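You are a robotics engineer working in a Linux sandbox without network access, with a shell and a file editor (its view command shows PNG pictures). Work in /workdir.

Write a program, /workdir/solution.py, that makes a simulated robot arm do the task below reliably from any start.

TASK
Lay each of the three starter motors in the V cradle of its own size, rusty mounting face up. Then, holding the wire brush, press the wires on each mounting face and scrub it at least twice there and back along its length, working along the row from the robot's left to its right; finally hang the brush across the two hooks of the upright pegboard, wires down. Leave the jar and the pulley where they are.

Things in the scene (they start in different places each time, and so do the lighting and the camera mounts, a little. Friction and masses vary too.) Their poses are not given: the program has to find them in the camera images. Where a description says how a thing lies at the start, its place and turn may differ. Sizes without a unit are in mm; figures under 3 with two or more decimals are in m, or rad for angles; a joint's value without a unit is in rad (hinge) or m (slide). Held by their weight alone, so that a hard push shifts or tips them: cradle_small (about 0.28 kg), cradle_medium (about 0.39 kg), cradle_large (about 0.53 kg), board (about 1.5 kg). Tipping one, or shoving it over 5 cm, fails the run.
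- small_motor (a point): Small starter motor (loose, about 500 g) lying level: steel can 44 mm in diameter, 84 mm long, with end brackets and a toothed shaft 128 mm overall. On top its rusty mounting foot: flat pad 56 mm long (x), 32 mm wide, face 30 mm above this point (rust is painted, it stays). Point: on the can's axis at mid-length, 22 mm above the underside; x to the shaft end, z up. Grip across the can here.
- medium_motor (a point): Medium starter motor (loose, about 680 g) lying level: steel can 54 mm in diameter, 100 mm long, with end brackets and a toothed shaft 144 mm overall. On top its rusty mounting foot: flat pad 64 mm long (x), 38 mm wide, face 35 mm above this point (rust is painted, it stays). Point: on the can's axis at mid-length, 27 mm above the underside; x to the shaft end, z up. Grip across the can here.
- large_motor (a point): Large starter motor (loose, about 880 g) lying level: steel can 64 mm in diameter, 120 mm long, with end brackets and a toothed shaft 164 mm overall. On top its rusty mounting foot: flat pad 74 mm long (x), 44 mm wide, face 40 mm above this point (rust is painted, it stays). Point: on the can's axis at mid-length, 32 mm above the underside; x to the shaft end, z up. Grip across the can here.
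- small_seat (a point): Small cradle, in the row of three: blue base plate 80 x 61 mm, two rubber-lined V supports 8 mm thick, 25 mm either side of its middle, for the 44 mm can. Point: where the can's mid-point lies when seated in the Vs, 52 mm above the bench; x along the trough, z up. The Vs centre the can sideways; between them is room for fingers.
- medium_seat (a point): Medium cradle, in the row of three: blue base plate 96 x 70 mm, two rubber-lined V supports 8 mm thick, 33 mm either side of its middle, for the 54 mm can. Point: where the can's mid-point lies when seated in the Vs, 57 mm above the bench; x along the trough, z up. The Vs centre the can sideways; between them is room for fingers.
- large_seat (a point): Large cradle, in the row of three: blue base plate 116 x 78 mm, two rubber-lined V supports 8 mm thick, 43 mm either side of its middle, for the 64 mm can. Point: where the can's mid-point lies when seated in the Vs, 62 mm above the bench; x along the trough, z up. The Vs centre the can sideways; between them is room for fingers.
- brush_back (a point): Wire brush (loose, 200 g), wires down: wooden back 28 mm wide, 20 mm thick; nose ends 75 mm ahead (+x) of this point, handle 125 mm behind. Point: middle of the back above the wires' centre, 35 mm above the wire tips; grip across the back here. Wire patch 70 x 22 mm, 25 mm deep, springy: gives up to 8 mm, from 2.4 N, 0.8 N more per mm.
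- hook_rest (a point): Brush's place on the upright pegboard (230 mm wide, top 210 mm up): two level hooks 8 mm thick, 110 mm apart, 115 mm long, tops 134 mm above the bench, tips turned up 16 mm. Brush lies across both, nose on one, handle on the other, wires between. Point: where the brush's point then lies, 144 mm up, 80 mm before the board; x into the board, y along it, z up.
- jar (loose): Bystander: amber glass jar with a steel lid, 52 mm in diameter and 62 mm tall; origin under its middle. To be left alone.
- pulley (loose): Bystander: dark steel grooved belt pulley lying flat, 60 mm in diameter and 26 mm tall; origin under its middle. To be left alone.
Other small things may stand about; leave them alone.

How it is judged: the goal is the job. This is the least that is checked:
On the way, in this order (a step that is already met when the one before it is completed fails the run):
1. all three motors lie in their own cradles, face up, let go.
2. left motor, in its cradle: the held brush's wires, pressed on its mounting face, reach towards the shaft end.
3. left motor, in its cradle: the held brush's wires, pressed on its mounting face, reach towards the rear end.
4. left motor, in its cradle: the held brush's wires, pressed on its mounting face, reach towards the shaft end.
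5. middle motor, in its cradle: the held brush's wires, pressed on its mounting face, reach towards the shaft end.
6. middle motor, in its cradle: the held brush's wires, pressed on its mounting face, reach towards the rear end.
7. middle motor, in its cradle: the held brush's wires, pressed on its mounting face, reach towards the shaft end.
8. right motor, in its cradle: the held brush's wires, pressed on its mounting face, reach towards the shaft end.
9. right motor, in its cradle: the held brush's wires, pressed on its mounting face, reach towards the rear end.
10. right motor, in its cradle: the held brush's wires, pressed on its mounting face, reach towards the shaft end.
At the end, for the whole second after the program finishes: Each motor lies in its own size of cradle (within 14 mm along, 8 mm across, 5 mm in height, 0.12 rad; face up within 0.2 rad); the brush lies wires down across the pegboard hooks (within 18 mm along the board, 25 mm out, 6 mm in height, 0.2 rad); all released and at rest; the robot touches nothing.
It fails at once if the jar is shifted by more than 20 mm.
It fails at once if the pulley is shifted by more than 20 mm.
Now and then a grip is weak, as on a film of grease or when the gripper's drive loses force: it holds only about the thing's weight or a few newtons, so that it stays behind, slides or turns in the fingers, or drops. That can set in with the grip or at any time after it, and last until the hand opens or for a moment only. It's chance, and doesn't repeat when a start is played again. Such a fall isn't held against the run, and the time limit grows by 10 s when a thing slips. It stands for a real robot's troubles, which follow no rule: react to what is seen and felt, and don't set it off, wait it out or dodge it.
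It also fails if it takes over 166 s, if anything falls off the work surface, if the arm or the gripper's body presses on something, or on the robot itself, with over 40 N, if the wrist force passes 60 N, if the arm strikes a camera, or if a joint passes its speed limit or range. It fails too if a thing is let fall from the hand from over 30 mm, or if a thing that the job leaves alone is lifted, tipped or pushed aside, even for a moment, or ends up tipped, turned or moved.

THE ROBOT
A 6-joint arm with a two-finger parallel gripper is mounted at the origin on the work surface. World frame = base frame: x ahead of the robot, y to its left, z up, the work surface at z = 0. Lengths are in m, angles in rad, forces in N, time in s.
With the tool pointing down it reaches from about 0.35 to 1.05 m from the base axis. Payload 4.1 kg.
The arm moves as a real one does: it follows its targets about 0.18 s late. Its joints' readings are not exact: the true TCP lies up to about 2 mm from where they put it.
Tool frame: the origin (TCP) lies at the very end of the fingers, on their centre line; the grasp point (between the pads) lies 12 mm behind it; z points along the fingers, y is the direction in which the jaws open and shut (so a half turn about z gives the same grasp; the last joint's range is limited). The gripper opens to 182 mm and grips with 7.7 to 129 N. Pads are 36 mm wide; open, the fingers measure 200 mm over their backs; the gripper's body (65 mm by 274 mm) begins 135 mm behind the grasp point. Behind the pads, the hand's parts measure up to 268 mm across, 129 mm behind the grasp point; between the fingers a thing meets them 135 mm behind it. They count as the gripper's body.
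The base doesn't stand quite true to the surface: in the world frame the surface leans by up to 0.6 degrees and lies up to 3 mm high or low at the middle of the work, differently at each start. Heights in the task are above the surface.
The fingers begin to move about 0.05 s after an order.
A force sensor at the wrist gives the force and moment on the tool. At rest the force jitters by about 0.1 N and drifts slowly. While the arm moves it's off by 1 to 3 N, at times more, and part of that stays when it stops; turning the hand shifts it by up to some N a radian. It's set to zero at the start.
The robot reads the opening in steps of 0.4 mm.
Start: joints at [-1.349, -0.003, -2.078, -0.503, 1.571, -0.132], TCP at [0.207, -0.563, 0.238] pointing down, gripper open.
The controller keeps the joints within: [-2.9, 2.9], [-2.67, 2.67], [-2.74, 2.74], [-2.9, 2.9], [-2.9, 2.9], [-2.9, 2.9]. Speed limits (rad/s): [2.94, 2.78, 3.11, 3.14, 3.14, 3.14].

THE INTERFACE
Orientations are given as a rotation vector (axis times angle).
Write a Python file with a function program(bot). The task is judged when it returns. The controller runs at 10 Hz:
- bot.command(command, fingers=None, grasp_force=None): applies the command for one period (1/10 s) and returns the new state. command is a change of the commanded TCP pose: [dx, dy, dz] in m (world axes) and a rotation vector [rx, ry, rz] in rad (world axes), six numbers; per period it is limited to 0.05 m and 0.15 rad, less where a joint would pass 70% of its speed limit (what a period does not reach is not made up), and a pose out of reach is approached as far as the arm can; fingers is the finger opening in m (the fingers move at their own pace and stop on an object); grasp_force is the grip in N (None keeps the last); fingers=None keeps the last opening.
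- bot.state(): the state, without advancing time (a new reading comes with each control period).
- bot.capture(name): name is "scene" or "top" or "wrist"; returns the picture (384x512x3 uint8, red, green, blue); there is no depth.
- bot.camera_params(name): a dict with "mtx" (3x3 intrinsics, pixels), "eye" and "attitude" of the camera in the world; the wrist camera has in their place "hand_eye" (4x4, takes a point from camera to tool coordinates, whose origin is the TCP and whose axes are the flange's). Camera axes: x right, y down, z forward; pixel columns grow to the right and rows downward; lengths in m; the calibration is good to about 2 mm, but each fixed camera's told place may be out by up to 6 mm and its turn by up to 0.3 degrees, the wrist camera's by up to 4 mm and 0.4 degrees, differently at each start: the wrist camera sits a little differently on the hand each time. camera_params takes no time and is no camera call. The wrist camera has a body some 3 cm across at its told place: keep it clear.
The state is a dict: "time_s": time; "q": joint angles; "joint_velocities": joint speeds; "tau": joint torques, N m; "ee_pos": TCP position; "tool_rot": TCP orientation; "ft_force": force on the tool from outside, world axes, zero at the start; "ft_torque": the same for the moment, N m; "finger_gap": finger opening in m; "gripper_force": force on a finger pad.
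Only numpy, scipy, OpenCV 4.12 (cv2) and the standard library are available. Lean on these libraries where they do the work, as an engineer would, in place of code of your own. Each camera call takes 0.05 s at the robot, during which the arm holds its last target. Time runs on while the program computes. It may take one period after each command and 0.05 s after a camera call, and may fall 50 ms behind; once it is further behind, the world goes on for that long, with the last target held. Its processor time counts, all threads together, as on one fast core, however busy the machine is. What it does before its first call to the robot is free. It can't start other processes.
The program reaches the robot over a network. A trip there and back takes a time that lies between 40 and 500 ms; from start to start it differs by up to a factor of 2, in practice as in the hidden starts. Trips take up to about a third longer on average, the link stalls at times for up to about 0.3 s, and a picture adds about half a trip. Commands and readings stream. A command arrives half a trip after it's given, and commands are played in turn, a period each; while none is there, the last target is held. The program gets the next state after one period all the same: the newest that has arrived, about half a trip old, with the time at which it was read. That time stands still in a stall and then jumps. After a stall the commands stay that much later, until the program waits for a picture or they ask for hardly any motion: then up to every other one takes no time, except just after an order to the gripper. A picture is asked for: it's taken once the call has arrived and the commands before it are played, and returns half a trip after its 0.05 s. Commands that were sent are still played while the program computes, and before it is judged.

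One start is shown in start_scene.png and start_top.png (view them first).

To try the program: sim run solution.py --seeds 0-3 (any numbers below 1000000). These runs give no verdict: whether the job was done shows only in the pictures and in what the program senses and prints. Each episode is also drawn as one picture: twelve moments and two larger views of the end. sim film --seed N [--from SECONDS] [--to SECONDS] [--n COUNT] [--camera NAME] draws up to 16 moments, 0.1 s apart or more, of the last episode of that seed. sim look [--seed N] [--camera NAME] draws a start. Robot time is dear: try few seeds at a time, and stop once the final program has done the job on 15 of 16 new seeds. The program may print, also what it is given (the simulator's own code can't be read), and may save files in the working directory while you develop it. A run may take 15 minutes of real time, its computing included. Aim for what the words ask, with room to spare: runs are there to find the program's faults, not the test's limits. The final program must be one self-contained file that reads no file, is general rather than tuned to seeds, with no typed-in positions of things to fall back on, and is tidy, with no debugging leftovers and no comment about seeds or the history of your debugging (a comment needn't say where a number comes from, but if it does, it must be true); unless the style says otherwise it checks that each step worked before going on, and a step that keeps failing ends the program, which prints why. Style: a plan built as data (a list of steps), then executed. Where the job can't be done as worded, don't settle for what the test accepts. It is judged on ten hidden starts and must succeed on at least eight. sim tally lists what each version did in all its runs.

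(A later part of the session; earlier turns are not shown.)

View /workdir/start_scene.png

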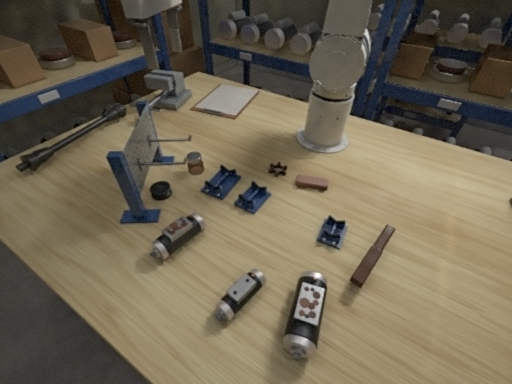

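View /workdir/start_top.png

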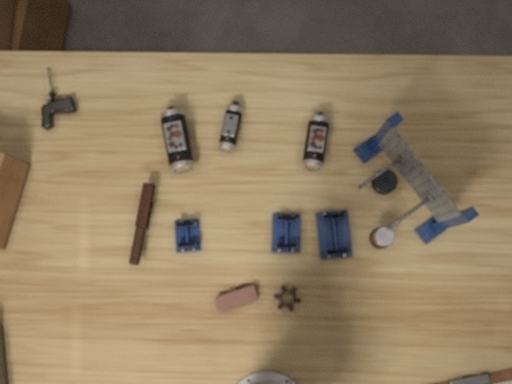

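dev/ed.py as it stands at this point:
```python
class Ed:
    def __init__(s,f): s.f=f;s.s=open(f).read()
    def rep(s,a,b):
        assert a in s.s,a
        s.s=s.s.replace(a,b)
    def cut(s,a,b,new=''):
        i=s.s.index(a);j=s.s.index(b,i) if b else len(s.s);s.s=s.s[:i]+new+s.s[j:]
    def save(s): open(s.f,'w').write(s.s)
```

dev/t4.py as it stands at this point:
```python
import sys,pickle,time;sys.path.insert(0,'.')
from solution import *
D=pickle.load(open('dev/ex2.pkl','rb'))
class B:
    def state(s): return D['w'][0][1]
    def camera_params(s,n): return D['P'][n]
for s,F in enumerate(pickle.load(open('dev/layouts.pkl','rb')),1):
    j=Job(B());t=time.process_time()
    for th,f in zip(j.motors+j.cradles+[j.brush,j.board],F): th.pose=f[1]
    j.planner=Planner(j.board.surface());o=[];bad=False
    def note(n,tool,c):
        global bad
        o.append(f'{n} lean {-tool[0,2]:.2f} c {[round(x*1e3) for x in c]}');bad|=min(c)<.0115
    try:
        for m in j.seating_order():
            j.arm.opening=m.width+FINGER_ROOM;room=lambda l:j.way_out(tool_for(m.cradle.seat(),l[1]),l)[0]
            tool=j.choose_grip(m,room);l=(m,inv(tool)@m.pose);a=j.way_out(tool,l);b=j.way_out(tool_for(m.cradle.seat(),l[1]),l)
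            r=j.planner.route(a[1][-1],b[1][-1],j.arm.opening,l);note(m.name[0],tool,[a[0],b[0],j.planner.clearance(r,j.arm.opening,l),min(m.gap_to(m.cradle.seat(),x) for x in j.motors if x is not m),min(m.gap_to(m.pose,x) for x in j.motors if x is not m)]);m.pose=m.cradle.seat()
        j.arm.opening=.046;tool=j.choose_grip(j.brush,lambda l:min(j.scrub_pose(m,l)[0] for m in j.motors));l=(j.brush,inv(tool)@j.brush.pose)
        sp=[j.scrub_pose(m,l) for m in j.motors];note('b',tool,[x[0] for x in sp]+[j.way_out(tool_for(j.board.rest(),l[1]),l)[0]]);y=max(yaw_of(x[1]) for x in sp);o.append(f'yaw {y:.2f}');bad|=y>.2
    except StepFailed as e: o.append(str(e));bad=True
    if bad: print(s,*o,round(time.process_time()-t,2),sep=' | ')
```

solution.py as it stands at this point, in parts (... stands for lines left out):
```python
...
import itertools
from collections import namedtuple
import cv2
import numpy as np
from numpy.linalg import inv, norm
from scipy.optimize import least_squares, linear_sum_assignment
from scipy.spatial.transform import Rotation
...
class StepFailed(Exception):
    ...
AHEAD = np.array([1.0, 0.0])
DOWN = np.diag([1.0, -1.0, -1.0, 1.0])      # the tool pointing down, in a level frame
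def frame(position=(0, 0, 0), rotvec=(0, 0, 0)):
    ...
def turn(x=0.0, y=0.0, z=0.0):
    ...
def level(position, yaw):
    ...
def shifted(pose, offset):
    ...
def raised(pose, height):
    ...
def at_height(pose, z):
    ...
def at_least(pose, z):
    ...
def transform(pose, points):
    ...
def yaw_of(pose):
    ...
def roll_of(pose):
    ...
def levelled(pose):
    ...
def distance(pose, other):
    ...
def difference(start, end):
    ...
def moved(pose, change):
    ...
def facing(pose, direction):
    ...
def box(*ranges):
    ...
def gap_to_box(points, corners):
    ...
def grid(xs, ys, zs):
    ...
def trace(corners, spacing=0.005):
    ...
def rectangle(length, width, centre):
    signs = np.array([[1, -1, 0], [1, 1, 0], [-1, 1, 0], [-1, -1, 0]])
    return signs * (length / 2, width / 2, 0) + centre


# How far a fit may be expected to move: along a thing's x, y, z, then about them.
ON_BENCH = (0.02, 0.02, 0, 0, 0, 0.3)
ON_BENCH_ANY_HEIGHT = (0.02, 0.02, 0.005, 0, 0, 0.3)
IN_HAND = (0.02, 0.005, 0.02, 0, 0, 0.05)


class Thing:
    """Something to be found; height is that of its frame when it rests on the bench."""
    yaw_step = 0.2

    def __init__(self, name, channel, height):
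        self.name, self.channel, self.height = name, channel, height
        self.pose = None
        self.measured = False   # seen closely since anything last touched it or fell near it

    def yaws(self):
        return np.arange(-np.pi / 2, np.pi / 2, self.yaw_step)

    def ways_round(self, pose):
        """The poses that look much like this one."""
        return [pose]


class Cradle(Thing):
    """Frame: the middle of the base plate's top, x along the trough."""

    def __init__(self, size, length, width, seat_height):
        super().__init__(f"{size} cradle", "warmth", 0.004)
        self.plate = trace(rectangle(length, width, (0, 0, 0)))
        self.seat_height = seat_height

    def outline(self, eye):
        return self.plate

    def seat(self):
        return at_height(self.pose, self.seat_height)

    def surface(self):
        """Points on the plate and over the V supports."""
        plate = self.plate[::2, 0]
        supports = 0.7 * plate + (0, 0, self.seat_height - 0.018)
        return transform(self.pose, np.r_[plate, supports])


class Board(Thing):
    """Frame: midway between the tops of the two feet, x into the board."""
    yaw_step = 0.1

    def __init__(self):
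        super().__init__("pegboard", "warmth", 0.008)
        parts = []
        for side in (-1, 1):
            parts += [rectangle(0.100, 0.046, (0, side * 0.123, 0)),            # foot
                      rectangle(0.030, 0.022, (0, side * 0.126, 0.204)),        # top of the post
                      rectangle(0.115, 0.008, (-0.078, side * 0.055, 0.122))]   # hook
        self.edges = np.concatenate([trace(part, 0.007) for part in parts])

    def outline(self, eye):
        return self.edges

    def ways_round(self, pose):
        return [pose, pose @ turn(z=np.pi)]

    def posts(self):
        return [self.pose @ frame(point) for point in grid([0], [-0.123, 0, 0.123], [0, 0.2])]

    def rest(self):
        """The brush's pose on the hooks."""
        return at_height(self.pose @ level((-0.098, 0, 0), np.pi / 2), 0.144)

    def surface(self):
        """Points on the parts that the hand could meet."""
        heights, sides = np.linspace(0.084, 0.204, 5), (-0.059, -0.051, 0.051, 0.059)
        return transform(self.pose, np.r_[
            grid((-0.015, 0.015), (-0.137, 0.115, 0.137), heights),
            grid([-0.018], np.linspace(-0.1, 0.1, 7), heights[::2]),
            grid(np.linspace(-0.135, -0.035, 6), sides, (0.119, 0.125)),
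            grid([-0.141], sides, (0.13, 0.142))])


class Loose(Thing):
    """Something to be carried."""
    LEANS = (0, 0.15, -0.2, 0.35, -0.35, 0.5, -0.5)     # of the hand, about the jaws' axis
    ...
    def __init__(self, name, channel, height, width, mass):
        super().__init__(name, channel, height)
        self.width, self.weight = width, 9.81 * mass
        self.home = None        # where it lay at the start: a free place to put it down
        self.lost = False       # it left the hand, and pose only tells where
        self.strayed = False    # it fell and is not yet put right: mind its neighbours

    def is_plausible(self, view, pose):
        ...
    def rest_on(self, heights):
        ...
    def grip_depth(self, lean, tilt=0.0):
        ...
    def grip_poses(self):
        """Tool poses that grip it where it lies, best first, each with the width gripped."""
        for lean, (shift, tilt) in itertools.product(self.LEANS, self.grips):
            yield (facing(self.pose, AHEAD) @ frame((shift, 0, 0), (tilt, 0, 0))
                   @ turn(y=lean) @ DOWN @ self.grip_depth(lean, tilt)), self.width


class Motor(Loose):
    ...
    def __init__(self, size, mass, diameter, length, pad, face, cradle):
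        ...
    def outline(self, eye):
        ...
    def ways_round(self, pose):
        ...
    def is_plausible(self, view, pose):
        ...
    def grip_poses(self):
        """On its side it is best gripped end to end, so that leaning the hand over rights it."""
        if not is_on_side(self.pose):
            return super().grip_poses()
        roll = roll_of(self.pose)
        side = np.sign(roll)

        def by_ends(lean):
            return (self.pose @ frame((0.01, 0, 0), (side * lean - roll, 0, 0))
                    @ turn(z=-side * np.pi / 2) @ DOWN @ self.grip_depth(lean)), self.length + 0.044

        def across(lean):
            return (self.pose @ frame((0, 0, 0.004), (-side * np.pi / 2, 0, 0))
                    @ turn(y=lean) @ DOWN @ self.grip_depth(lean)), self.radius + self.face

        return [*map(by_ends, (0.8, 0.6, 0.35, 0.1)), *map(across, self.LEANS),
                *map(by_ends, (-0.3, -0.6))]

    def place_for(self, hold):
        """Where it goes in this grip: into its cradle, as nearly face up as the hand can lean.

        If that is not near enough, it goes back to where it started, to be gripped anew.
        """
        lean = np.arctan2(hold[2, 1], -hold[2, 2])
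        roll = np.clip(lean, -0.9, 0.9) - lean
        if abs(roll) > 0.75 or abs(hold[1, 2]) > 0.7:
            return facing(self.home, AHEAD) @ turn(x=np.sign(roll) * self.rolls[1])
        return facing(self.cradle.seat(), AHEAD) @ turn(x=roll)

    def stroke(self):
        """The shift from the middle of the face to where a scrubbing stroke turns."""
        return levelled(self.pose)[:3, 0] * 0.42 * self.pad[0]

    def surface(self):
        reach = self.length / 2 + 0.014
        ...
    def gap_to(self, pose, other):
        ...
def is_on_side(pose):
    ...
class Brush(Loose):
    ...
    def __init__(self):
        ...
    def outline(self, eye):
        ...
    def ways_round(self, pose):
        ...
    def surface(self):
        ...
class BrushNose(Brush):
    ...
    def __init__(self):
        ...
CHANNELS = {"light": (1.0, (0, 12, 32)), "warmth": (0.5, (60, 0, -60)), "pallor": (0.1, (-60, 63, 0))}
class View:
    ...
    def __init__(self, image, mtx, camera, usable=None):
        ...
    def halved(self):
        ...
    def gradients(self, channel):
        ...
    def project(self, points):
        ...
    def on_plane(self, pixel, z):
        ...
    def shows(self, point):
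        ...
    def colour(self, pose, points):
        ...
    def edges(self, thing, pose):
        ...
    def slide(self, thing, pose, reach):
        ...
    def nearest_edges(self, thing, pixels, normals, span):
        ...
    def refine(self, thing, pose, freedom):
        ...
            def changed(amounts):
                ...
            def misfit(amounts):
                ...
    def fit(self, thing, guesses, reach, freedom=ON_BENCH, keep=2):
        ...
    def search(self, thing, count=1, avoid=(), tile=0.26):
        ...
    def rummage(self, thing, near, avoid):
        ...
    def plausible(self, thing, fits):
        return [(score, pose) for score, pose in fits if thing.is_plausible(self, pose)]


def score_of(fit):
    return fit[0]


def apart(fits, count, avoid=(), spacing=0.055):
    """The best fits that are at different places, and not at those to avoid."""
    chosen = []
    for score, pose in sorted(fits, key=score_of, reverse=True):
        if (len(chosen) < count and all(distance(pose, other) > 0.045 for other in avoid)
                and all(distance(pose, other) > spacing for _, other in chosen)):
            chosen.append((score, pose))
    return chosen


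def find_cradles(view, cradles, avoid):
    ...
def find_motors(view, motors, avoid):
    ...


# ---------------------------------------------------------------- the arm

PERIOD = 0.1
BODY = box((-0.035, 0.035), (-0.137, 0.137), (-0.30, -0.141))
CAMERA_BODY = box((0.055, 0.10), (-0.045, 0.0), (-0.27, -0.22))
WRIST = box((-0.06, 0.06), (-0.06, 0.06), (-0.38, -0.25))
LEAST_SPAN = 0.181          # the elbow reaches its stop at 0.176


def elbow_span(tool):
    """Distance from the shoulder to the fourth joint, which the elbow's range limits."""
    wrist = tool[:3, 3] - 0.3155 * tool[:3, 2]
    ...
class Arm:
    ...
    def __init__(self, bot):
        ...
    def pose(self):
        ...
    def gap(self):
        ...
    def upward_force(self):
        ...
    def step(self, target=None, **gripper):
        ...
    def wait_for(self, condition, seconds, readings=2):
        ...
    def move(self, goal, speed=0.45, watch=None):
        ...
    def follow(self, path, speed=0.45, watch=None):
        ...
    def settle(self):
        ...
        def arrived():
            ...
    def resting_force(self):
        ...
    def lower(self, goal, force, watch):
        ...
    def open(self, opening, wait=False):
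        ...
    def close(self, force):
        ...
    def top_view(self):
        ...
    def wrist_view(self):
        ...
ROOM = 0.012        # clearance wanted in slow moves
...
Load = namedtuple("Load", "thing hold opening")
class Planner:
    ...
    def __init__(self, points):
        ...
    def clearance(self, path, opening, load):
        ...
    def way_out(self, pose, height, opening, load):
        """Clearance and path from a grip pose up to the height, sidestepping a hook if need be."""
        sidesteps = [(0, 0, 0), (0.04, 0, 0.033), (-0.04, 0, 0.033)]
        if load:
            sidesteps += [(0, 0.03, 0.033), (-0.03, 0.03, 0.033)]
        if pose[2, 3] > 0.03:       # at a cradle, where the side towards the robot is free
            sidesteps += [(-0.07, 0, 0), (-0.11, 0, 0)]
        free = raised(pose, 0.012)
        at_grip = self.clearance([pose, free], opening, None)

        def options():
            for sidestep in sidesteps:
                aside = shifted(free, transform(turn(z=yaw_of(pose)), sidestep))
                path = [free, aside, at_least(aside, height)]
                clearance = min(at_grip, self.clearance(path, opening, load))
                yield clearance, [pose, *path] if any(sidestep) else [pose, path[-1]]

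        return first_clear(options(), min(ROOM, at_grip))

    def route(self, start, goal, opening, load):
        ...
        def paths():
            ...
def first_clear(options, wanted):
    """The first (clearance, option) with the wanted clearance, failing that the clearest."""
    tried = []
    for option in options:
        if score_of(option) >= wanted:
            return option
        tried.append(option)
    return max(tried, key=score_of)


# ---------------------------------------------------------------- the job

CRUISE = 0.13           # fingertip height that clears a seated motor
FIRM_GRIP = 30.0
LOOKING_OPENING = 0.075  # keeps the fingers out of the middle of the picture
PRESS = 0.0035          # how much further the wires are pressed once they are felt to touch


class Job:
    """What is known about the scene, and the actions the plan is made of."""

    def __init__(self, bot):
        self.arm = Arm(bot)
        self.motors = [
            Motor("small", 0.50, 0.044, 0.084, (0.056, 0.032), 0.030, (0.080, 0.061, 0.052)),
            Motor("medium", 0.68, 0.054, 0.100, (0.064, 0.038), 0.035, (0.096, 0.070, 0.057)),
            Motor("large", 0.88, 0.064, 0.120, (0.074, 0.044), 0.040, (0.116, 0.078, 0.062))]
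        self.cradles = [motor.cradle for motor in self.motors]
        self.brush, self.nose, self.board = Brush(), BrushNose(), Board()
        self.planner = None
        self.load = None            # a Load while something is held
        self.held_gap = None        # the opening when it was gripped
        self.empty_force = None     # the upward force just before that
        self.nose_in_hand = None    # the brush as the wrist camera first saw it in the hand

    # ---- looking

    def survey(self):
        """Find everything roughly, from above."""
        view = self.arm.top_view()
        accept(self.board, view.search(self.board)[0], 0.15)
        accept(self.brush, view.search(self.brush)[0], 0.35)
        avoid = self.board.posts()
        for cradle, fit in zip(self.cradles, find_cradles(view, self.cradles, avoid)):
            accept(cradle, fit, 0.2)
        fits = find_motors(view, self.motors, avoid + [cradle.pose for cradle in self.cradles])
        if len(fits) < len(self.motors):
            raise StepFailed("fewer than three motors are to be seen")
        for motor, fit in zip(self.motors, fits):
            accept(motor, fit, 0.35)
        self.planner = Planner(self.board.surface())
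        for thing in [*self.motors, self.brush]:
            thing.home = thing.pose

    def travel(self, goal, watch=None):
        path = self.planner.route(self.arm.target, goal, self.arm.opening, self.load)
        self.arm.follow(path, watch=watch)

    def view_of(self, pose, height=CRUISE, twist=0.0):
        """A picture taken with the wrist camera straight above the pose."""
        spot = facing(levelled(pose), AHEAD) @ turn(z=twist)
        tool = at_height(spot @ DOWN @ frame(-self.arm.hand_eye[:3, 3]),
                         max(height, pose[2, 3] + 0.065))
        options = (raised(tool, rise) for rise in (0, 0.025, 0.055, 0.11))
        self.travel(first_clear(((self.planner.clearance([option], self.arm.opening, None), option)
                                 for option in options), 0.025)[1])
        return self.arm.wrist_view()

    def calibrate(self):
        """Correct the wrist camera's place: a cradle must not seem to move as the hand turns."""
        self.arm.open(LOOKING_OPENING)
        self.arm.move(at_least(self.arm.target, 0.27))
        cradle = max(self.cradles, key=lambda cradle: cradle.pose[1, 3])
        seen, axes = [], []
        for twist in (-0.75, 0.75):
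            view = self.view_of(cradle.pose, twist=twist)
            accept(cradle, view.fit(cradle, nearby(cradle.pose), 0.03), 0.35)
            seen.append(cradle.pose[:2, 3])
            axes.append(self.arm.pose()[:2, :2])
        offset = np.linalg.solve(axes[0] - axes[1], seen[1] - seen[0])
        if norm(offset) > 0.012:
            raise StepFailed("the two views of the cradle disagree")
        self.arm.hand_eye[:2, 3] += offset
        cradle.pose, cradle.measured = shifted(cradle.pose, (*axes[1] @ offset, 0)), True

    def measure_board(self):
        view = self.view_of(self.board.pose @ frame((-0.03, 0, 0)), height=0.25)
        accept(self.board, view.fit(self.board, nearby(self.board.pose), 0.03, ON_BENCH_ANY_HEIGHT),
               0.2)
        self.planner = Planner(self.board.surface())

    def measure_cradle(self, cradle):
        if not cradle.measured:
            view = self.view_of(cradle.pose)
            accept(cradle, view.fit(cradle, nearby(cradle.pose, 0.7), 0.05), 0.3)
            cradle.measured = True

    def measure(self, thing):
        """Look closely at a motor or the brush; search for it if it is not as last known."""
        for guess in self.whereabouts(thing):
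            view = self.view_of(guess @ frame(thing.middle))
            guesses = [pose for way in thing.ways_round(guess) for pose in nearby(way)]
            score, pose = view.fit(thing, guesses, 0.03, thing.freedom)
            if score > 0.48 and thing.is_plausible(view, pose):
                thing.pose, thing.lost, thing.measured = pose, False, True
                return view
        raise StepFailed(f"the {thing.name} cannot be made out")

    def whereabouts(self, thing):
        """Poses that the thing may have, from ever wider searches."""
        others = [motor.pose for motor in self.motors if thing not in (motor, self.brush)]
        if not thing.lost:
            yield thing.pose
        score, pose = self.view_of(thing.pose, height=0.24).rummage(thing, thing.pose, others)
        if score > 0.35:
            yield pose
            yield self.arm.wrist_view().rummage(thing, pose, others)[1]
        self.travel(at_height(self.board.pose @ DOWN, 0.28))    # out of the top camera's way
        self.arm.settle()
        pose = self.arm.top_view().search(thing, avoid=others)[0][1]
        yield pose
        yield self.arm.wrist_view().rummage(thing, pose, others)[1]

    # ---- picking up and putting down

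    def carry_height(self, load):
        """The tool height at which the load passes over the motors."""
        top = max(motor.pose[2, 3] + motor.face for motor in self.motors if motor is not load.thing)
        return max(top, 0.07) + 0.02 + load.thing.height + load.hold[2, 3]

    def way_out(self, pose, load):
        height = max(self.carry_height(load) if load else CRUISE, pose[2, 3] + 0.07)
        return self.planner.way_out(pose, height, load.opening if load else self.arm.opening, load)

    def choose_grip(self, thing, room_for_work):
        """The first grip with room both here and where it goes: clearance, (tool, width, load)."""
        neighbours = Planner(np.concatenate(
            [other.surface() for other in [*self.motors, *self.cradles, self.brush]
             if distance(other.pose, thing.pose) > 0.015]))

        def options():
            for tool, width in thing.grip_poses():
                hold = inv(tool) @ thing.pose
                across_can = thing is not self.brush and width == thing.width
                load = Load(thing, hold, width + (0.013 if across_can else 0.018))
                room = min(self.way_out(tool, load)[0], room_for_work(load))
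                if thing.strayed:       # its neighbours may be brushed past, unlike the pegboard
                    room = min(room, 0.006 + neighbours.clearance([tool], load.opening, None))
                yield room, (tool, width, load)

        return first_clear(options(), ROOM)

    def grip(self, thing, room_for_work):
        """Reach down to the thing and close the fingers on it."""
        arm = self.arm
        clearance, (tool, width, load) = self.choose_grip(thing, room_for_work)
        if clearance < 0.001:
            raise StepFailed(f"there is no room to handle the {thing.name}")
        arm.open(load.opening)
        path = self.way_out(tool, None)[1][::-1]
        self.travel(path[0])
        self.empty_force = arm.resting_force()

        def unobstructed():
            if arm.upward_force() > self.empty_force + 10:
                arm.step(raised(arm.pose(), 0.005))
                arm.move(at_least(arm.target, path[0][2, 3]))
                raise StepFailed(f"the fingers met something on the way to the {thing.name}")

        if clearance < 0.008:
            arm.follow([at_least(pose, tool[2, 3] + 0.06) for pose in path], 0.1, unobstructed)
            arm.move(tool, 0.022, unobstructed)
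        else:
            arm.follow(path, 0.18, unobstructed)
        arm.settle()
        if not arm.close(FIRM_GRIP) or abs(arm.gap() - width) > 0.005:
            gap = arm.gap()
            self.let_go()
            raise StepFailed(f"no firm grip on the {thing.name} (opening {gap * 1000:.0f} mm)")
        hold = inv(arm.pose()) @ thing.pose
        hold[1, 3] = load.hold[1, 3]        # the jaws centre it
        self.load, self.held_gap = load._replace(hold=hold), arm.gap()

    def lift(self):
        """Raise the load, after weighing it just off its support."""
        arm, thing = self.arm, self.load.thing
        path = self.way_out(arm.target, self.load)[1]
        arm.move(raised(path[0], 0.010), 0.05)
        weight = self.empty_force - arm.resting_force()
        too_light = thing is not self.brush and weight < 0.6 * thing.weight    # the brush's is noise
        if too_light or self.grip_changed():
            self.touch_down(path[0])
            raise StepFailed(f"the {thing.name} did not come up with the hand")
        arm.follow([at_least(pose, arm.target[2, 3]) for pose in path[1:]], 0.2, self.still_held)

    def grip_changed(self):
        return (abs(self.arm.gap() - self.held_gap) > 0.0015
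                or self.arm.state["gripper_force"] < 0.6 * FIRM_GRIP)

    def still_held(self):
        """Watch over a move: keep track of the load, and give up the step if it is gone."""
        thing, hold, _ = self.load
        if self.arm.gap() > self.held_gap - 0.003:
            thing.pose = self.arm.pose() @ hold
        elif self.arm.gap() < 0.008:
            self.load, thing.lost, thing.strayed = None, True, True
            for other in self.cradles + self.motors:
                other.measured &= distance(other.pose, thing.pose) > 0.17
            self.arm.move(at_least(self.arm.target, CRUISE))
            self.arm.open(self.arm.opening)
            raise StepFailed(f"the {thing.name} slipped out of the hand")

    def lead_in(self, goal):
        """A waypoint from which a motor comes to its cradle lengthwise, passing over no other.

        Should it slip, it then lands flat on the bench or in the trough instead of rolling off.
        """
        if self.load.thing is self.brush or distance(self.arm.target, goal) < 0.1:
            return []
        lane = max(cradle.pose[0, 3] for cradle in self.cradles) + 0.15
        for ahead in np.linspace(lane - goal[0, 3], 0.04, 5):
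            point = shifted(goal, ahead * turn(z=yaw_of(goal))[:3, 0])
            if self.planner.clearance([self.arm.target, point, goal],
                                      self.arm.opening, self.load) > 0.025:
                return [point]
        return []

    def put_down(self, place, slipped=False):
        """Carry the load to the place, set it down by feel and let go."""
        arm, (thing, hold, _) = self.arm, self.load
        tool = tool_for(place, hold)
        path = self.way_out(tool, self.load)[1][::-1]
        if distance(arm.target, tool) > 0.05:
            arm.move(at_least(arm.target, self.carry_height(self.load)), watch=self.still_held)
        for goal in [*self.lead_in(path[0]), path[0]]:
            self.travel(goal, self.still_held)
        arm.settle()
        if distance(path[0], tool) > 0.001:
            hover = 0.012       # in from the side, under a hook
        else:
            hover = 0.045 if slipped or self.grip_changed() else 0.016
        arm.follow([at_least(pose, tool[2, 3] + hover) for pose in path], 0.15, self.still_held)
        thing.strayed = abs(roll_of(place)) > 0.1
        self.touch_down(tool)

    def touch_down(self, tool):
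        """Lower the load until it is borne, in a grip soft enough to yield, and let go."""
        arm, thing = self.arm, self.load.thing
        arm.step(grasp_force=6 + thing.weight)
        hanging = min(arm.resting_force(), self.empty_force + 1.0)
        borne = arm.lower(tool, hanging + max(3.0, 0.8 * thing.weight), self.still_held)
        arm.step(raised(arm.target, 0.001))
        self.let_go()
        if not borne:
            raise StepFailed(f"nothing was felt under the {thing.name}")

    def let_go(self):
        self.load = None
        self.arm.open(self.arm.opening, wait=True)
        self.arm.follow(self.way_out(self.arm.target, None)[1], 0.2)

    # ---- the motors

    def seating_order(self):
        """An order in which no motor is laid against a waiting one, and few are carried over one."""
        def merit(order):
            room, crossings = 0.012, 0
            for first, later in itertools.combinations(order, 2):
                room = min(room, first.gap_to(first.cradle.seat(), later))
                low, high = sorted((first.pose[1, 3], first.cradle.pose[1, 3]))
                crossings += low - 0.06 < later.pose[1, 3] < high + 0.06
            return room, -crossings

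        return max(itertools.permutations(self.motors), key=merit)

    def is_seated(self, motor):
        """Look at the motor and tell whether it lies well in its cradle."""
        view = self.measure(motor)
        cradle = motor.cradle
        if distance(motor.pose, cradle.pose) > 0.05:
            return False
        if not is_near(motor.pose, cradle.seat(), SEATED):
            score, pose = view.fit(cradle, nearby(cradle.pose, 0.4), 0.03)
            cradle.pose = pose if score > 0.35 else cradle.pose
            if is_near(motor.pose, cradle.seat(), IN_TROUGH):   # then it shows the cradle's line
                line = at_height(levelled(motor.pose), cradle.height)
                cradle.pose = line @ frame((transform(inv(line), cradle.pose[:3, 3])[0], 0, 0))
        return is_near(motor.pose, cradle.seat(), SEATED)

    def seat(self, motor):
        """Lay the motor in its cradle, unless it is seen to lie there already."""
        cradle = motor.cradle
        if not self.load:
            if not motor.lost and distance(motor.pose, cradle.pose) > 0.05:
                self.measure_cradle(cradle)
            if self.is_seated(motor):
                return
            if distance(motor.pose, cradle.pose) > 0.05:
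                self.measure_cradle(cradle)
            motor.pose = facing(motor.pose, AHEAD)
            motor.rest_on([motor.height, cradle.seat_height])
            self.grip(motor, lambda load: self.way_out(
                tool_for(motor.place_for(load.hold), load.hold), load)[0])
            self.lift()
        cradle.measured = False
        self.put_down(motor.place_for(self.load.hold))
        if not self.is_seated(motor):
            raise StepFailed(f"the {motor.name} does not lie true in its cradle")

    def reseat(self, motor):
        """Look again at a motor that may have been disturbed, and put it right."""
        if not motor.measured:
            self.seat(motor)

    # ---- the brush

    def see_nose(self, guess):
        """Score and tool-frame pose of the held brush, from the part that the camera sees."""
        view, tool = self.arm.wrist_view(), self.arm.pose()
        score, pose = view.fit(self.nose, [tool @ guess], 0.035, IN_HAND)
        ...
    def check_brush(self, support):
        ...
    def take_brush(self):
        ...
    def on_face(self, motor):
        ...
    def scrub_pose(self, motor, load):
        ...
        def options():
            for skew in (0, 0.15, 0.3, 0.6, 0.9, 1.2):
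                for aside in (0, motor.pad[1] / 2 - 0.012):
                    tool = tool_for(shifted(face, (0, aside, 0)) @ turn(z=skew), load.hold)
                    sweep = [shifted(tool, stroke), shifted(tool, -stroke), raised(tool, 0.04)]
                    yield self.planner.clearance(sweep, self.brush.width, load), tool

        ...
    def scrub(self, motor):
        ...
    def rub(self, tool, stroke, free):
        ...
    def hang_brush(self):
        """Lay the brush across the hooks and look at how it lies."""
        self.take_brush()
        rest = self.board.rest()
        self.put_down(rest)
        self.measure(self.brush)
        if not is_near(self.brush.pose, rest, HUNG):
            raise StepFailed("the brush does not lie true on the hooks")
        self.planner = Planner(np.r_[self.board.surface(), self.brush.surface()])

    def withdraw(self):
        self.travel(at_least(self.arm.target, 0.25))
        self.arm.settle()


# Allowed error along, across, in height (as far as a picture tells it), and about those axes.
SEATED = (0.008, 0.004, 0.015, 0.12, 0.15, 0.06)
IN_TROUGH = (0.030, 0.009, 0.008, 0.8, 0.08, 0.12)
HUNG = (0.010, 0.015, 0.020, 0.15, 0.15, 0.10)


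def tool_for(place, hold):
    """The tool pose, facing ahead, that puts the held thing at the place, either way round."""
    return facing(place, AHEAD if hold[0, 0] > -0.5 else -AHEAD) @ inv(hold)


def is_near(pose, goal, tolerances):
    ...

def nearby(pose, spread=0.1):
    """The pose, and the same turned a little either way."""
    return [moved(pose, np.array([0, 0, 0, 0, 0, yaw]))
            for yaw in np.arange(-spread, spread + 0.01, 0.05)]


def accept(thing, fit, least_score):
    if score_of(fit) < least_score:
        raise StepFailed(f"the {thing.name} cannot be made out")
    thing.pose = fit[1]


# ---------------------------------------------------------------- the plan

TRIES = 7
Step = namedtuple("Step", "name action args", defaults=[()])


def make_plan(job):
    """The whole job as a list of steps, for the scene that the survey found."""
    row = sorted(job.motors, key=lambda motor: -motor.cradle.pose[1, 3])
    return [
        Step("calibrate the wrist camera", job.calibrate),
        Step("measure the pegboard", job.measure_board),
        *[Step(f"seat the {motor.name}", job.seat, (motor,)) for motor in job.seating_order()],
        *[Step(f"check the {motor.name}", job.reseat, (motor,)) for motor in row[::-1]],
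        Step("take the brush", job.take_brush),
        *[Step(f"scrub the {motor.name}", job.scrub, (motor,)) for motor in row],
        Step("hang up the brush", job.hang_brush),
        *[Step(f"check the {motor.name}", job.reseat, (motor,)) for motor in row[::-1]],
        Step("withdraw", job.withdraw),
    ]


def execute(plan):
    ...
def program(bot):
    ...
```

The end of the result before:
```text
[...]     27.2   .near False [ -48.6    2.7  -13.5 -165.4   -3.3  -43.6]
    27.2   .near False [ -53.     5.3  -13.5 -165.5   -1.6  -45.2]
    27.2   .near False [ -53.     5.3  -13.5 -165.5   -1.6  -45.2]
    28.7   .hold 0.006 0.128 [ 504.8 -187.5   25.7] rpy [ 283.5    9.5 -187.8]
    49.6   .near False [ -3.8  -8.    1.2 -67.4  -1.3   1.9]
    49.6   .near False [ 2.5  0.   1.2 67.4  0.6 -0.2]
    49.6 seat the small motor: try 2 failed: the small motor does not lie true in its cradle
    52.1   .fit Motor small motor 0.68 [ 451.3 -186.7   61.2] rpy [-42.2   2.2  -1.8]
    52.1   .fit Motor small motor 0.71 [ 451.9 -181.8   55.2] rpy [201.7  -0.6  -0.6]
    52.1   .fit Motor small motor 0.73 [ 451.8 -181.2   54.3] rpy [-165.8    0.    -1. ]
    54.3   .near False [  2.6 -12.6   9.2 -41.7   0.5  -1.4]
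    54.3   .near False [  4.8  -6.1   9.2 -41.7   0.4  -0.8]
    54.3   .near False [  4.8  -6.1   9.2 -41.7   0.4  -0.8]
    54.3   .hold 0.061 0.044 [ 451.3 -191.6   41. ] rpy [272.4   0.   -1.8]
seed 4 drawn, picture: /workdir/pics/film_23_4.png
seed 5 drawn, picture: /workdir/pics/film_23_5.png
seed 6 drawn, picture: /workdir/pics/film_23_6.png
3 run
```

```bash
cd /workdir/dev; python3 - <<'E'
from ed import Ed
e=Ed('../solution.py')
e.rep("abs(roll) > 0.75","abs(roll) > 0.5")
e.rep("(0.8, 0.6, 0.35, 0.1)","(0.8, 0.6, 0.35)");e.rep("(-0.3, -0.6))]","(0, -0.3, -0.6))]")
e.rep("LEANS = (0, 0.15, -0.2, 0.35, -0.35, 0.5, -0.5)     # of the hand, about the jaws' axis","leans = (0, 0.15, -0.2, 0.35, -0.35, 0.5, -0.5, 0.7)    # of the hand, about the jaws' axis");e.rep("self.LEANS","self.leans")
e.rep("thing.pose, thing.lost, thing.measured = pose, False, True","thing.pose, thing.lost, thing.measured = pose, False, True\n                thing.doubtful = score < 0.65")
e.rep("        self.strayed = False  ","        self.doubtful = False   # its outline fitted the last picture poorly\n        self.strayed = False  ")
e.rep("if clearance < 0.008:","if clearance < 0.008 or thing.doubtful:")
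e.rep("        arm.open(load.opening)\n","        thing.measured = False\n        arm.open(load.opening)\n")
e.rep("0.013 if across_can","0.011 if across_can")
e.rep("0.6 * FIRM_GRIP","0.8 * FIRM_GRIP")
e.cut('    def is_seated','            motor.pose = facing','''    def measure_motor(self, motor):
        """Look at the motor and, if it lies off its seat, at whether the cradle has shifted."""
        view, cradle = self.measure(motor), motor.cradle
        if motor.is_on_cradle() and not motor.is_seated():
            score, pose = view.fit(cradle, nearby(cradle.pose, 0.4), 0.03)
            if score > 0.35:
                cradle.pose = pose
            if is_near(motor.pose, cradle.seat(), IN_TROUGH):   # then it shows the cradle's line
                line = at_height(levelled(motor.pose), cradle.height)
                cradle.pose = line @ frame((transform(inv(line), cradle.pose[:3, 3])[0], 0, 0))

    def seat(self, motor):
        """Lay the motor in its cradle, unless it is seen to lie there already."""
        cradle = motor.cradle
        if not self.load:
            if not motor.lost and not motor.is_on_cradle():
                self.measure_cradle(cradle)
            if not motor.measured:
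                self.measure_motor(motor)
            if motor.is_seated():
                return
            if not motor.is_on_cradle():
                self.measure_cradle(cradle)
''')
e.rep('''        if not self.is_seated(motor):
            raise StepFailed(f"the {motor.name} does not lie true''','''        self.measure_motor(motor)
        if not motor.is_seated():
            raise StepFailed(f"the {motor.name} does not yet lie true''')
e.cut('    def reseat','    # ---- the brush')
e.rep('''    def stroke(self):''','''    def is_on_cradle(self):
        return distance(self.pose, self.cradle.pose) < 0.05

    def is_seated(self):
        return is_near(self.pose, self.cradle.seat(), SEATED)

    def stroke(self):''')
i=e.s.index('# Allowed error along');j=e.s.index('def tool_for');tol=e.s[i:j];e.s=e.s[:i]+e.s[j:]
e.rep('\n\nclass Thing:','\n'+tol+'class Thing:')
i=e.s.index('def tool_for');j=e.s.index('def accept');h=e.s[i:j];e.s=e.s[:i]+e.s[j:]
e.rep('def box(',h+'def box(')
i=e.s.index('def accept');j=e.s.index('# ---------------------------------------------------------------- the plan\n');h=e.s[i:j];e.s=e.s[:i]+e.s[j:]
e.rep('def apart(',h+'def apart(')
e.cut('    def withdraw','# ---------------------------------------------------------------- the plan\n','''    def recheck(self, motor):
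        """Make sure that the scrubbing left the motor seated, if there is time for a look."""
        if self.arm.state["time_s"] < TIME_LIMIT - 7:
            self.seat(motor)
        else:
            print(f"No time is left to look at the {motor.name} again.")


''')
e.rep('''        *[Step(f"check the {motor.name}", job.reseat, (motor,)) for motor in row[::-1]],
        Step("withdraw", job.withdraw),
''','''        *[Step(f"recheck the {motor.name}", job.recheck, (motor,)) for motor in row[::-1]],
''')
e.rep("job.reseat","job.seat")
e.rep("CRUISE = 0.13 ","TIME_LIMIT = 166\nCRUISE = 0.13 ")
e.rep("self.planner = Planner(self.board.surface())","self.keep_clear_of(self.board)")
e.rep("self.planner = Planner(np.r_[self.board.surface(), self.brush.surface()])","self.keep_clear_of(self.board, self.brush)")
e.rep('''    def travel(''','''    def keep_clear_of(self, *things):
        self.planner = Planner(np.concatenate([self.scene_camera, *(t.surface() for t in things)]))

    def travel(''')
e.rep("        self.planner = None\n","        self.scene_camera = bot.camera_params(\"scene\")[\"eye\"] + grid(*[(-0.03, 0.03)] * 3)\n        self.planner = None\n")
e.rep("(-0.38, -0.25)","(-0.42, -0.25)")
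e.rep("[(-0.07, 0, 0), (-0.11, 0, 0)]","[(-0.07, 0, 0.005), (-0.11, 0, 0.005)]")
e.rep("0.9, 1.2):","0.9, 1.2, 1.45):")
e.save()
e=Ed('t4.py')
e.rep("j.planner=Planner(j.board.surface())","j.keep_clear_of(j.board)");e.rep("m.width+FINGER_ROOM","m.width+.011")
e.rep("tool=j.choose_grip(m,room);l=(m,inv(tool)@m.pose)","tool,_,l=j.choose_grip(m,room)[1]")
e.rep("tool=j.choose_grip(j.brush,lambda l:min(j.scrub_pose(m,l)[0] for m in j.motors));l=(j.brush,inv(tool)@j.brush.pose)","tool,_,l=j.choose_grip(j.brush,lambda l:min(j.scrub_pose(m,l)[0] for m in j.motors))[1]")
e.save()
E
cd ..; OMP_NUM_THREADS=1 python3 dev/t4.py; awk 'length>100{print FILENAME":"FNR": "length}' solution.py; wc -l solution.py; sed -n '/^# -* the arm/,$p' solution.py | head -420
```

```text
23 | s lean -0.00 c [73, 228, 79, 48, 29] | l lean -0.30 c [108, 9, 22, 286, 43] | m lean -0.00 c [100, 117, 100, 75, 58] | b lean 0.15 c [217, 141, 9, 13] | yaw -0.03 | 0.48
57 | l lean 0.34 c [22, 35, 46, 29, 99] | m lean -0.00 c [115, 24, 32, 96, 30] | s lean -0.00 c [169, 147, 169, 73, 193] | b lean 0.34 c [162, 2, 97, 6] | yaw 0.68 | 0.52
solution.py:410: 102
solution.py:996: 101
solution.py:1071: 101
solution.py:1188: 101
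solution.py:1203: 105
1281 solution.py
# ---------------------------------------------------------------- the arm

PERIOD = 0.1
BODY = box((-0.035, 0.035), (-0.137, 0.137), (-0.30, -0.141))
CAMERA_BODY = box((0.055, 0.10), (-0.045, 0.0), (-0.27, -0.22))
WRIST = box((-0.06, 0.06), (-0.06, 0.06), (-0.42, -0.25))
LEAST_SPAN = 0.181          # the elbow reaches its stop at 0.176


def elbow_span(tool):
    """Distance from the shoulder to the fourth joint, which the elbow's range limits."""
    wrist = tool[:3, 3] - 0.3155 * tool[:3, 2]
    azimuth = np.arctan2(wrist[1], wrist[0]) - np.arcsin(min(1, 0.0787 / norm(wrist[:2])))
    plane = np.array([[np.cos(azimuth), np.sin(azimuth), 0], [0, 0, 1]])
    link = (plane @ tool[:3, 2])[::-1] * (-1, 1)
    return norm(plane @ wrist - 0.2227 * link / norm(link) - (0, 0.3116))


class Arm:
    """Smooth moves, the gripper and the cameras, over a link with delay."""

    def __init__(self, bot):
        self.bot = bot
        self.state = bot.state()
        self.fresh = True       # the last step brought a new reading
        self.target = self.pose()
        self.opening = self.gap()
        self.wrist_mtx = bot.camera_params("wrist")["mtx"]
        self.hand_eye = np.array(bot.camera_params("wrist")["hand_eye"])

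    def pose(self):
        return frame(self.state["ee_pos"], self.state["tool_rot"])

    def gap(self):
        return self.state["finger_gap"]

    def upward_force(self):
        return self.state["ft_force"][2]

    def step(self, target=None, **gripper):
        target = self.target if target is None else target
        before = self.state["time_s"]
        self.state = self.bot.command(difference(self.target, target), **gripper)
        self.fresh = self.state["time_s"] > before
        self.target = target

    def wait_for(self, condition, seconds, readings=2):
        """Hold still until the condition is true in successive readings; False on time-out."""
        run = 0
        for _ in range(round(seconds / PERIOD)):
            self.step()
            run = run + self.fresh if condition() else 0
            if run >= readings:
                return True
        return False

    def move(self, goal, speed=0.45, watch=None):
        """Go straight to the goal, calling watch() after every period."""
        start, change = self.target, difference(self.target, goal)
        length, angle = norm(change[:3]), norm(change[3:])
        shoulder_turn = (length + 0.3 * norm(change[3:5])) / elbow_span(moved(start, change / 2))
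        duration = max(1.5 * length / speed, 1.2 * angle, shoulder_turn, 2 * np.sqrt(length))
        for share in np.linspace(0, 1, int(duration / PERIOD + 1.9))[1:]:
            self.step(moved(start, change * share ** 2 * (3 - 2 * share)))
            if watch:
                watch()

    def follow(self, path, speed=0.45, watch=None):
        for goal in path:
            self.move(goal, speed, watch)

    def settle(self):
        """Wait until the arm rests at its target, making up motion that was lost."""
        def arrived():
            error = difference(self.target, self.pose())
            return (norm(error[:3]) < 0.004 and norm(error[3:]) < 0.015
                    and np.abs(self.state["joint_velocities"]).max() < 0.02)

        for _ in range(2):
            if self.wait_for(arrived, 2.0, readings=1):
                return
            goal, self.target = self.target, self.pose()
            self.move(goal, 0.05)
        raise StepFailed("the arm does not reach its target")

    def resting_force(self):
        """The upward force once the arm has come to rest."""
        self.settle()
        forces = [self.upward_force()]
        for _ in range(2):
            self.step()
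            forces.append(self.upward_force())
        return np.median(forces)

    def lower(self, goal, force, watch):
        """Creep down to about the goal; True once the upward force passes the given one."""
        while True:
            height = self.target[2, 3] - goal[2, 3]
            speed = np.clip(2.5 * (height - 0.002), 0.006, 0.04)
            if self.upward_force() > force + (3.0 if speed > 0.012 else 0.0):   # motion adds noise
                return True
            if height < -0.018:
                return False
            error = goal[:2, 3] - self.state["ee_pos"][:2]
            trim = 0.2 * (error - np.clip(error, -0.0008, 0.0008))
            self.step(shifted(self.target, self.fresh * np.r_[trim, -speed * PERIOD]))
            watch()

    def open(self, opening, wait=False):
        self.opening = opening
        self.step(fingers=opening)
        if wait and not self.wait_for(lambda: abs(self.gap() - opening) < 0.004, 3.0, readings=1):
            raise StepFailed("the fingers do not open")

    def close(self, force):
        self.step(fingers=0.0, grasp_force=force)
        return self.wait_for(lambda: self.state["gripper_force"] > 0.8 * force, 1.5)

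    def top_view(self):
        camera = self.bot.camera_params("top")
        return View(self.bot.capture("top"), camera["mtx"],
                    frame(camera["eye"], camera["attitude"]))

    def wrist_view(self):
        self.settle()
        image = self.bot.capture("wrist")
        self.state = self.bot.state()
        rim = self.wrist_mtx @ transform(inv(self.hand_eye), (BODY[1, 0], 0, BODY[1, 2]))
        usable = np.ones(image.shape[:2], bool)
        usable[int(rim[1] / rim[2]):] = False
        return View(image, self.wrist_mtx, self.pose() @ self.hand_eye, usable)


# ---------------------------------------------------------------- keeping clear of the pegboard

ROOM = 0.012        # clearance wanted in slow moves

# A held thing, its pose in the tool frame, and the opening that frees it.
Load = namedtuple("Load", "thing hold opening")


class Planner:
    """Picks tool paths that keep the hand and its load away from a cloud of points."""

    def __init__(self, points):
        self.points = points

    def clearance(self, path, opening, load):
        """The least distance to the points along the path; negative if it is out of reach."""
        poses = [path[-1]]
        for start, end in zip(path, path[1:]):
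            change = difference(start, end)
            count = int(norm(change[:3]) / 0.015 + norm(change[3:]) / 0.15) + 1
            poses += [moved(start, change * i / count) for i in range(count)]
        spare = min(map(elbow_span, poses)) - LEAST_SPAN
        if spare < 0:
            return spare
        points = np.concatenate([transform(inv(pose), self.points) for pose in poses])
        reach = opening / 2 + 0.009
        fingers = box((-0.02, 0.02), (-reach, reach), (BODY[1, 2], 0))
        gaps = [gap_to_box(points, part) for part in (BODY, CAMERA_BODY, WRIST, fingers)]
        if load:
            points = transform(inv(load.hold), points)
            gaps += [gap_to_box(points, part) for part in load.thing.boxes]
        return min(gaps)

    def way_out(self, pose, height, opening, load):
        """Clearance and path from a grip pose up to the height, sidestepping a hook if need be."""
        sidesteps = [(0, 0, 0), (0.04, 0, 0.033), (-0.04, 0, 0.033)]
        if load:
            sidesteps += [(0, 0.03, 0.033), (-0.03, 0.03, 0.033)]
        if pose[2, 3] > 0.03:       # at a cradle, where the side towards the robot is free
            sidesteps += [(-0.07, 0, 0.005), (-0.11, 0, 0.005)]
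        free = raised(pose, 0.012)
        at_grip = self.clearance([pose, free], opening, None)

        def options():
            for sidestep in sidesteps:
                aside = shifted(free, transform(turn(z=yaw_of(pose)), sidestep))
                path = [free, aside, at_least(aside, height)]
                clearance = min(at_grip, self.clearance(path, opening, load))
                yield clearance, [pose, *path] if any(sidestep) else [pose, path[-1]]

        return first_clear(options(), min(ROOM, at_grip))

    def route(self, start, goal, opening, load):
        """Path between two poses that both lie above the things on the bench."""
        def paths():
            yield [start, goal]
            middle = moved(start, difference(start, goal) / 2)
            away = (middle[:3, 3] - self.points.mean(axis=0)) * (1, 1, 0)
            top = max(start[2, 3], goal[2, 3])
            for height in (top, top + 0.07, top + 0.14):
                ends = at_height(start, height), at_height(goal, height)
                yield [start, *ends, goal]
                for detour in (0.06, 0.14):
                    via = at_height(shifted(middle, away * detour / norm(away)), height)
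                    yield [start, ends[0], via, ends[1], goal]

        at_ends = min(self.clearance([pose], opening, load) for pose in (start, goal))
        return first_clear(((self.clearance(way, opening, load), way) for way in paths()),
                           min(0.03, at_ends - 0.001))[1]


def first_clear(options, wanted):
    """The first (clearance, option) with the wanted clearance, failing that the clearest."""
    tried = []
    for option in options:
        if score_of(option) >= wanted:
            return option
        tried.append(option)
    return max(tried, key=score_of)


# ---------------------------------------------------------------- the job

TIME_LIMIT = 166
CRUISE = 0.13           # fingertip height that clears a seated motor
FIRM_GRIP = 30.0
LOOKING_OPENING = 0.075  # keeps the fingers out of the middle of the picture
PRESS = 0.0035          # how much further the wires are pressed once they are felt to touch


class Job:
    """What is known about the scene, and the actions the plan is made of."""

    def __init__(self, bot):
        self.arm = Arm(bot)
        self.motors = [
            Motor("small", 0.50, 0.044, 0.084, (0.056, 0.032), 0.030, (0.080, 0.061, 0.052)),
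            Motor("medium", 0.68, 0.054, 0.100, (0.064, 0.038), 0.035, (0.096, 0.070, 0.057)),
            Motor("large", 0.88, 0.064, 0.120, (0.074, 0.044), 0.040, (0.116, 0.078, 0.062))]
        self.cradles = [motor.cradle for motor in self.motors]
        self.brush, self.nose, self.board = Brush(), BrushNose(), Board()
        self.scene_camera = bot.camera_params("scene")["eye"] + grid(*[(-0.03, 0.03)] * 3)
        self.planner = None
        self.load = None            # a Load while something is held
        self.held_gap = None        # the opening when it was gripped
        self.empty_force = None     # the upward force just before that
        self.nose_in_hand = None    # the brush as the wrist camera first saw it in the hand

    # ---- looking

    def survey(self):
        """Find everything roughly, from above."""
        view = self.arm.top_view()
        accept(self.board, view.search(self.board)[0], 0.15)
        accept(self.brush, view.search(self.brush)[0], 0.35)
        avoid = self.board.posts()
        for cradle, fit in zip(self.cradles, find_cradles(view, self.cradles, avoid)):
            accept(cradle, fit, 0.2)
        fits = find_motors(view, self.motors, avoid + [cradle.pose for cradle in self.cradles])
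        if len(fits) < len(self.motors):
            raise StepFailed("fewer than three motors are to be seen")
        for motor, fit in zip(self.motors, fits):
            accept(motor, fit, 0.35)
        self.keep_clear_of(self.board)
        for thing in [*self.motors, self.brush]:
            thing.home = thing.pose

    def keep_clear_of(self, *things):
        self.planner = Planner(np.concatenate([self.scene_camera, *(t.surface() for t in things)]))

    def travel(self, goal, watch=None):
        path = self.planner.route(self.arm.target, goal, self.arm.opening, self.load)
        self.arm.follow(path, watch=watch)

    def view_of(self, pose, height=CRUISE, twist=0.0):
        """A picture taken with the wrist camera straight above the pose."""
        spot = facing(levelled(pose), AHEAD) @ turn(z=twist)
        tool = at_height(spot @ DOWN @ frame(-self.arm.hand_eye[:3, 3]),
                         max(height, pose[2, 3] + 0.065))
        options = (raised(tool, rise) for rise in (0, 0.025, 0.055, 0.11))
        self.travel(first_clear(((self.planner.clearance([option], self.arm.opening, None), option)
                                 for option in options), 0.025)[1])
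        return self.arm.wrist_view()

    def calibrate(self):
        """Correct the wrist camera's place: a cradle must not seem to move as the hand turns."""
        self.arm.open(LOOKING_OPENING)
        self.arm.move(at_least(self.arm.target, 0.27))
        cradle = max(self.cradles, key=lambda cradle: cradle.pose[1, 3])
        seen, axes = [], []
        for twist in (-0.75, 0.75):
            view = self.view_of(cradle.pose, twist=twist)
            accept(cradle, view.fit(cradle, nearby(cradle.pose), 0.03), 0.35)
            seen.append(cradle.pose[:2, 3])
            axes.append(self.arm.pose()[:2, :2])
        offset = np.linalg.solve(axes[0] - axes[1], seen[1] - seen[0])
        if norm(offset) > 0.012:
            raise StepFailed("the two views of the cradle disagree")
        self.arm.hand_eye[:2, 3] += offset
        cradle.pose, cradle.measured = shifted(cradle.pose, (*axes[1] @ offset, 0)), True

    def measure_board(self):
        view = self.view_of(self.board.pose @ frame((-0.03, 0, 0)), height=0.25)
        accept(self.board, view.fit(self.board, nearby(self.board.pose), 0.03, ON_BENCH_ANY_HEIGHT),
               0.2)
        self.keep_clear_of(self.board)

    def measure_cradle(self, cradle):
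        if not cradle.measured:
            view = self.view_of(cradle.pose)
            accept(cradle, view.fit(cradle, nearby(cradle.pose, 0.7), 0.05), 0.3)
            cradle.measured = True

    def measure(self, thing):
        """Look closely at a motor or the brush; search for it if it is not as last known."""
        for guess in self.whereabouts(thing):
            view = self.view_of(guess @ frame(thing.middle))
            guesses = [pose for way in thing.ways_round(guess) for pose in nearby(way)]
            score, pose = view.fit(thing, guesses, 0.03, thing.freedom)
            if score > 0.48 and thing.is_plausible(view, pose):
                thing.pose, thing.lost, thing.measured = pose, False, True
                thing.doubtful = score < 0.65
                return view
        raise StepFailed(f"the {thing.name} cannot be made out")

    def whereabouts(self, thing):
        """Poses that the thing may have, from ever wider searches."""
        others = [motor.pose for motor in self.motors if thing not in (motor, self.brush)]
        if not thing.lost:
            yield thing.pose
        score, pose = self.view_of(thing.pose, height=0.24).rummage(thing, thing.pose, others)
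        if score > 0.35:
            yield pose
            yield self.arm.wrist_view().rummage(thing, pose, others)[1]
        self.travel(at_height(self.board.pose @ DOWN, 0.28))    # out of the top camera's way
        self.arm.settle()
        pose = self.arm.top_view().search(thing, avoid=others)[0][1]
        yield pose
        yield self.arm.wrist_view().rummage(thing, pose, others)[1]

    # ---- picking up and putting down

    def carry_height(self, load):
        """The tool height at which the load passes over the motors."""
        top = max(motor.pose[2, 3] + motor.face for motor in self.motors if motor is not load.thing)
        return max(top, 0.07) + 0.02 + load.thing.height + load.hold[2, 3]

    def way_out(self, pose, load):
        height = max(self.carry_height(load) if load else CRUISE, pose[2, 3] + 0.07)
        return self.planner.way_out(pose, height, load.opening if load else self.arm.opening, load)

    def choose_grip(self, thing, room_for_work):
        """The first grip with room both here and where it goes: clearance, (tool, width, load)."""
        neighbours = Planner(np.concatenate(
            [other.surface() for other in [*self.motors, *self.cradles, self.brush]
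             if distance(other.pose, thing.pose) > 0.015]))

        def options():
            for tool, width in thing.grip_poses():
                hold = inv(tool) @ thing.pose
                across_can = thing is not self.brush and width == thing.width
                load = Load(thing, hold, width + (0.011 if across_can else 0.018))
                room = min(self.way_out(tool, load)[0], room_for_work(load))
                if thing.strayed:       # its neighbours may be brushed past, unlike the pegboard
                    room = min(room, 0.006 + neighbours.clearance([tool], load.opening, None))
                yield room, (tool, width, load)

        return first_clear(options(), ROOM)

    def grip(self, thing, room_for_work):
        """Reach down to the thing and close the fingers on it."""
        arm = self.arm
        clearance, (tool, width, load) = self.choose_grip(thing, room_for_work)
        if clearance < 0.001:
            raise StepFailed(f"there is no room to handle the {thing.name}")
        thing.measured = False
        arm.open(load.opening)
        path = self.way_out(tool, None)[1][::-1]
        self.travel(path[0])
        self.empty_force = arm.resting_force()

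        def unobstructed():
            if arm.upward_force() > self.empty_force + 10:
                arm.step(raised(arm.pose(), 0.005))
                arm.move(at_least(arm.target, path[0][2, 3]))
                raise StepFailed(f"the fingers met something on the way to the {thing.name}")

        if clearance < 0.008 or thing.doubtful:
            arm.follow([at_least(pose, tool[2, 3] + 0.06) for pose in path], 0.1, unobstructed)
            arm.move(tool, 0.022, unobstructed)
        else:
            arm.follow(path, 0.18, unobstructed)
        arm.settle()
        if not arm.close(FIRM_GRIP) or abs(arm.gap() - width) > 0.005:
            gap = arm.gap()
            self.let_go()
            raise StepFailed(f"no firm grip on the {thing.name} (opening {gap * 1000:.0f} mm)")
        hold = inv(arm.pose()) @ thing.pose
        hold[1, 3] = load.hold[1, 3]        # the jaws centre it
        self.load, self.held_gap = load._replace(hold=hold), arm.gap()

    def lift(self):
        """Raise the load, after weighing it just off its support."""
        arm, thing = self.arm, self.load.thing
        path = self.way_out(arm.target, self.load)[1]
        arm.move(raised(path[0], 0.010), 0.05)
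        weight = self.empty_force - arm.resting_force()
        too_light = thing is not self.brush and weight < 0.6 * thing.weight    # the brush's is noise
        if too_light or self.grip_changed():
            self.touch_down(path[0])
            raise StepFailed(f"the {thing.name} did not come up with the hand")
        arm.follow([at_least(pose, arm.target[2, 3]) for pose in path[1:]], 0.2, self.still_held)

    def grip_changed(self):
        return (abs(self.arm.gap() - self.held_gap) > 0.0015
                or self.arm.state["gripper_force"] < 0.8 * FIRM_GRIP)

    def still_held(self):
        """Watch over a move: keep track of the load, and give up the step if it is gone."""
        thing, hold, _ = self.load
        if self.arm.gap() > self.held_gap - 0.003:
            thing.pose = self.arm.pose() @ hold
        elif self.arm.gap() < 0.008:
            self.load, thing.lost, thing.strayed = None, True, True
            for other in self.cradles + self.motors:
                other.measured &= distance(other.pose, thing.pose) > 0.17
            self.arm.move(at_least(self.arm.target, CRUISE))
```

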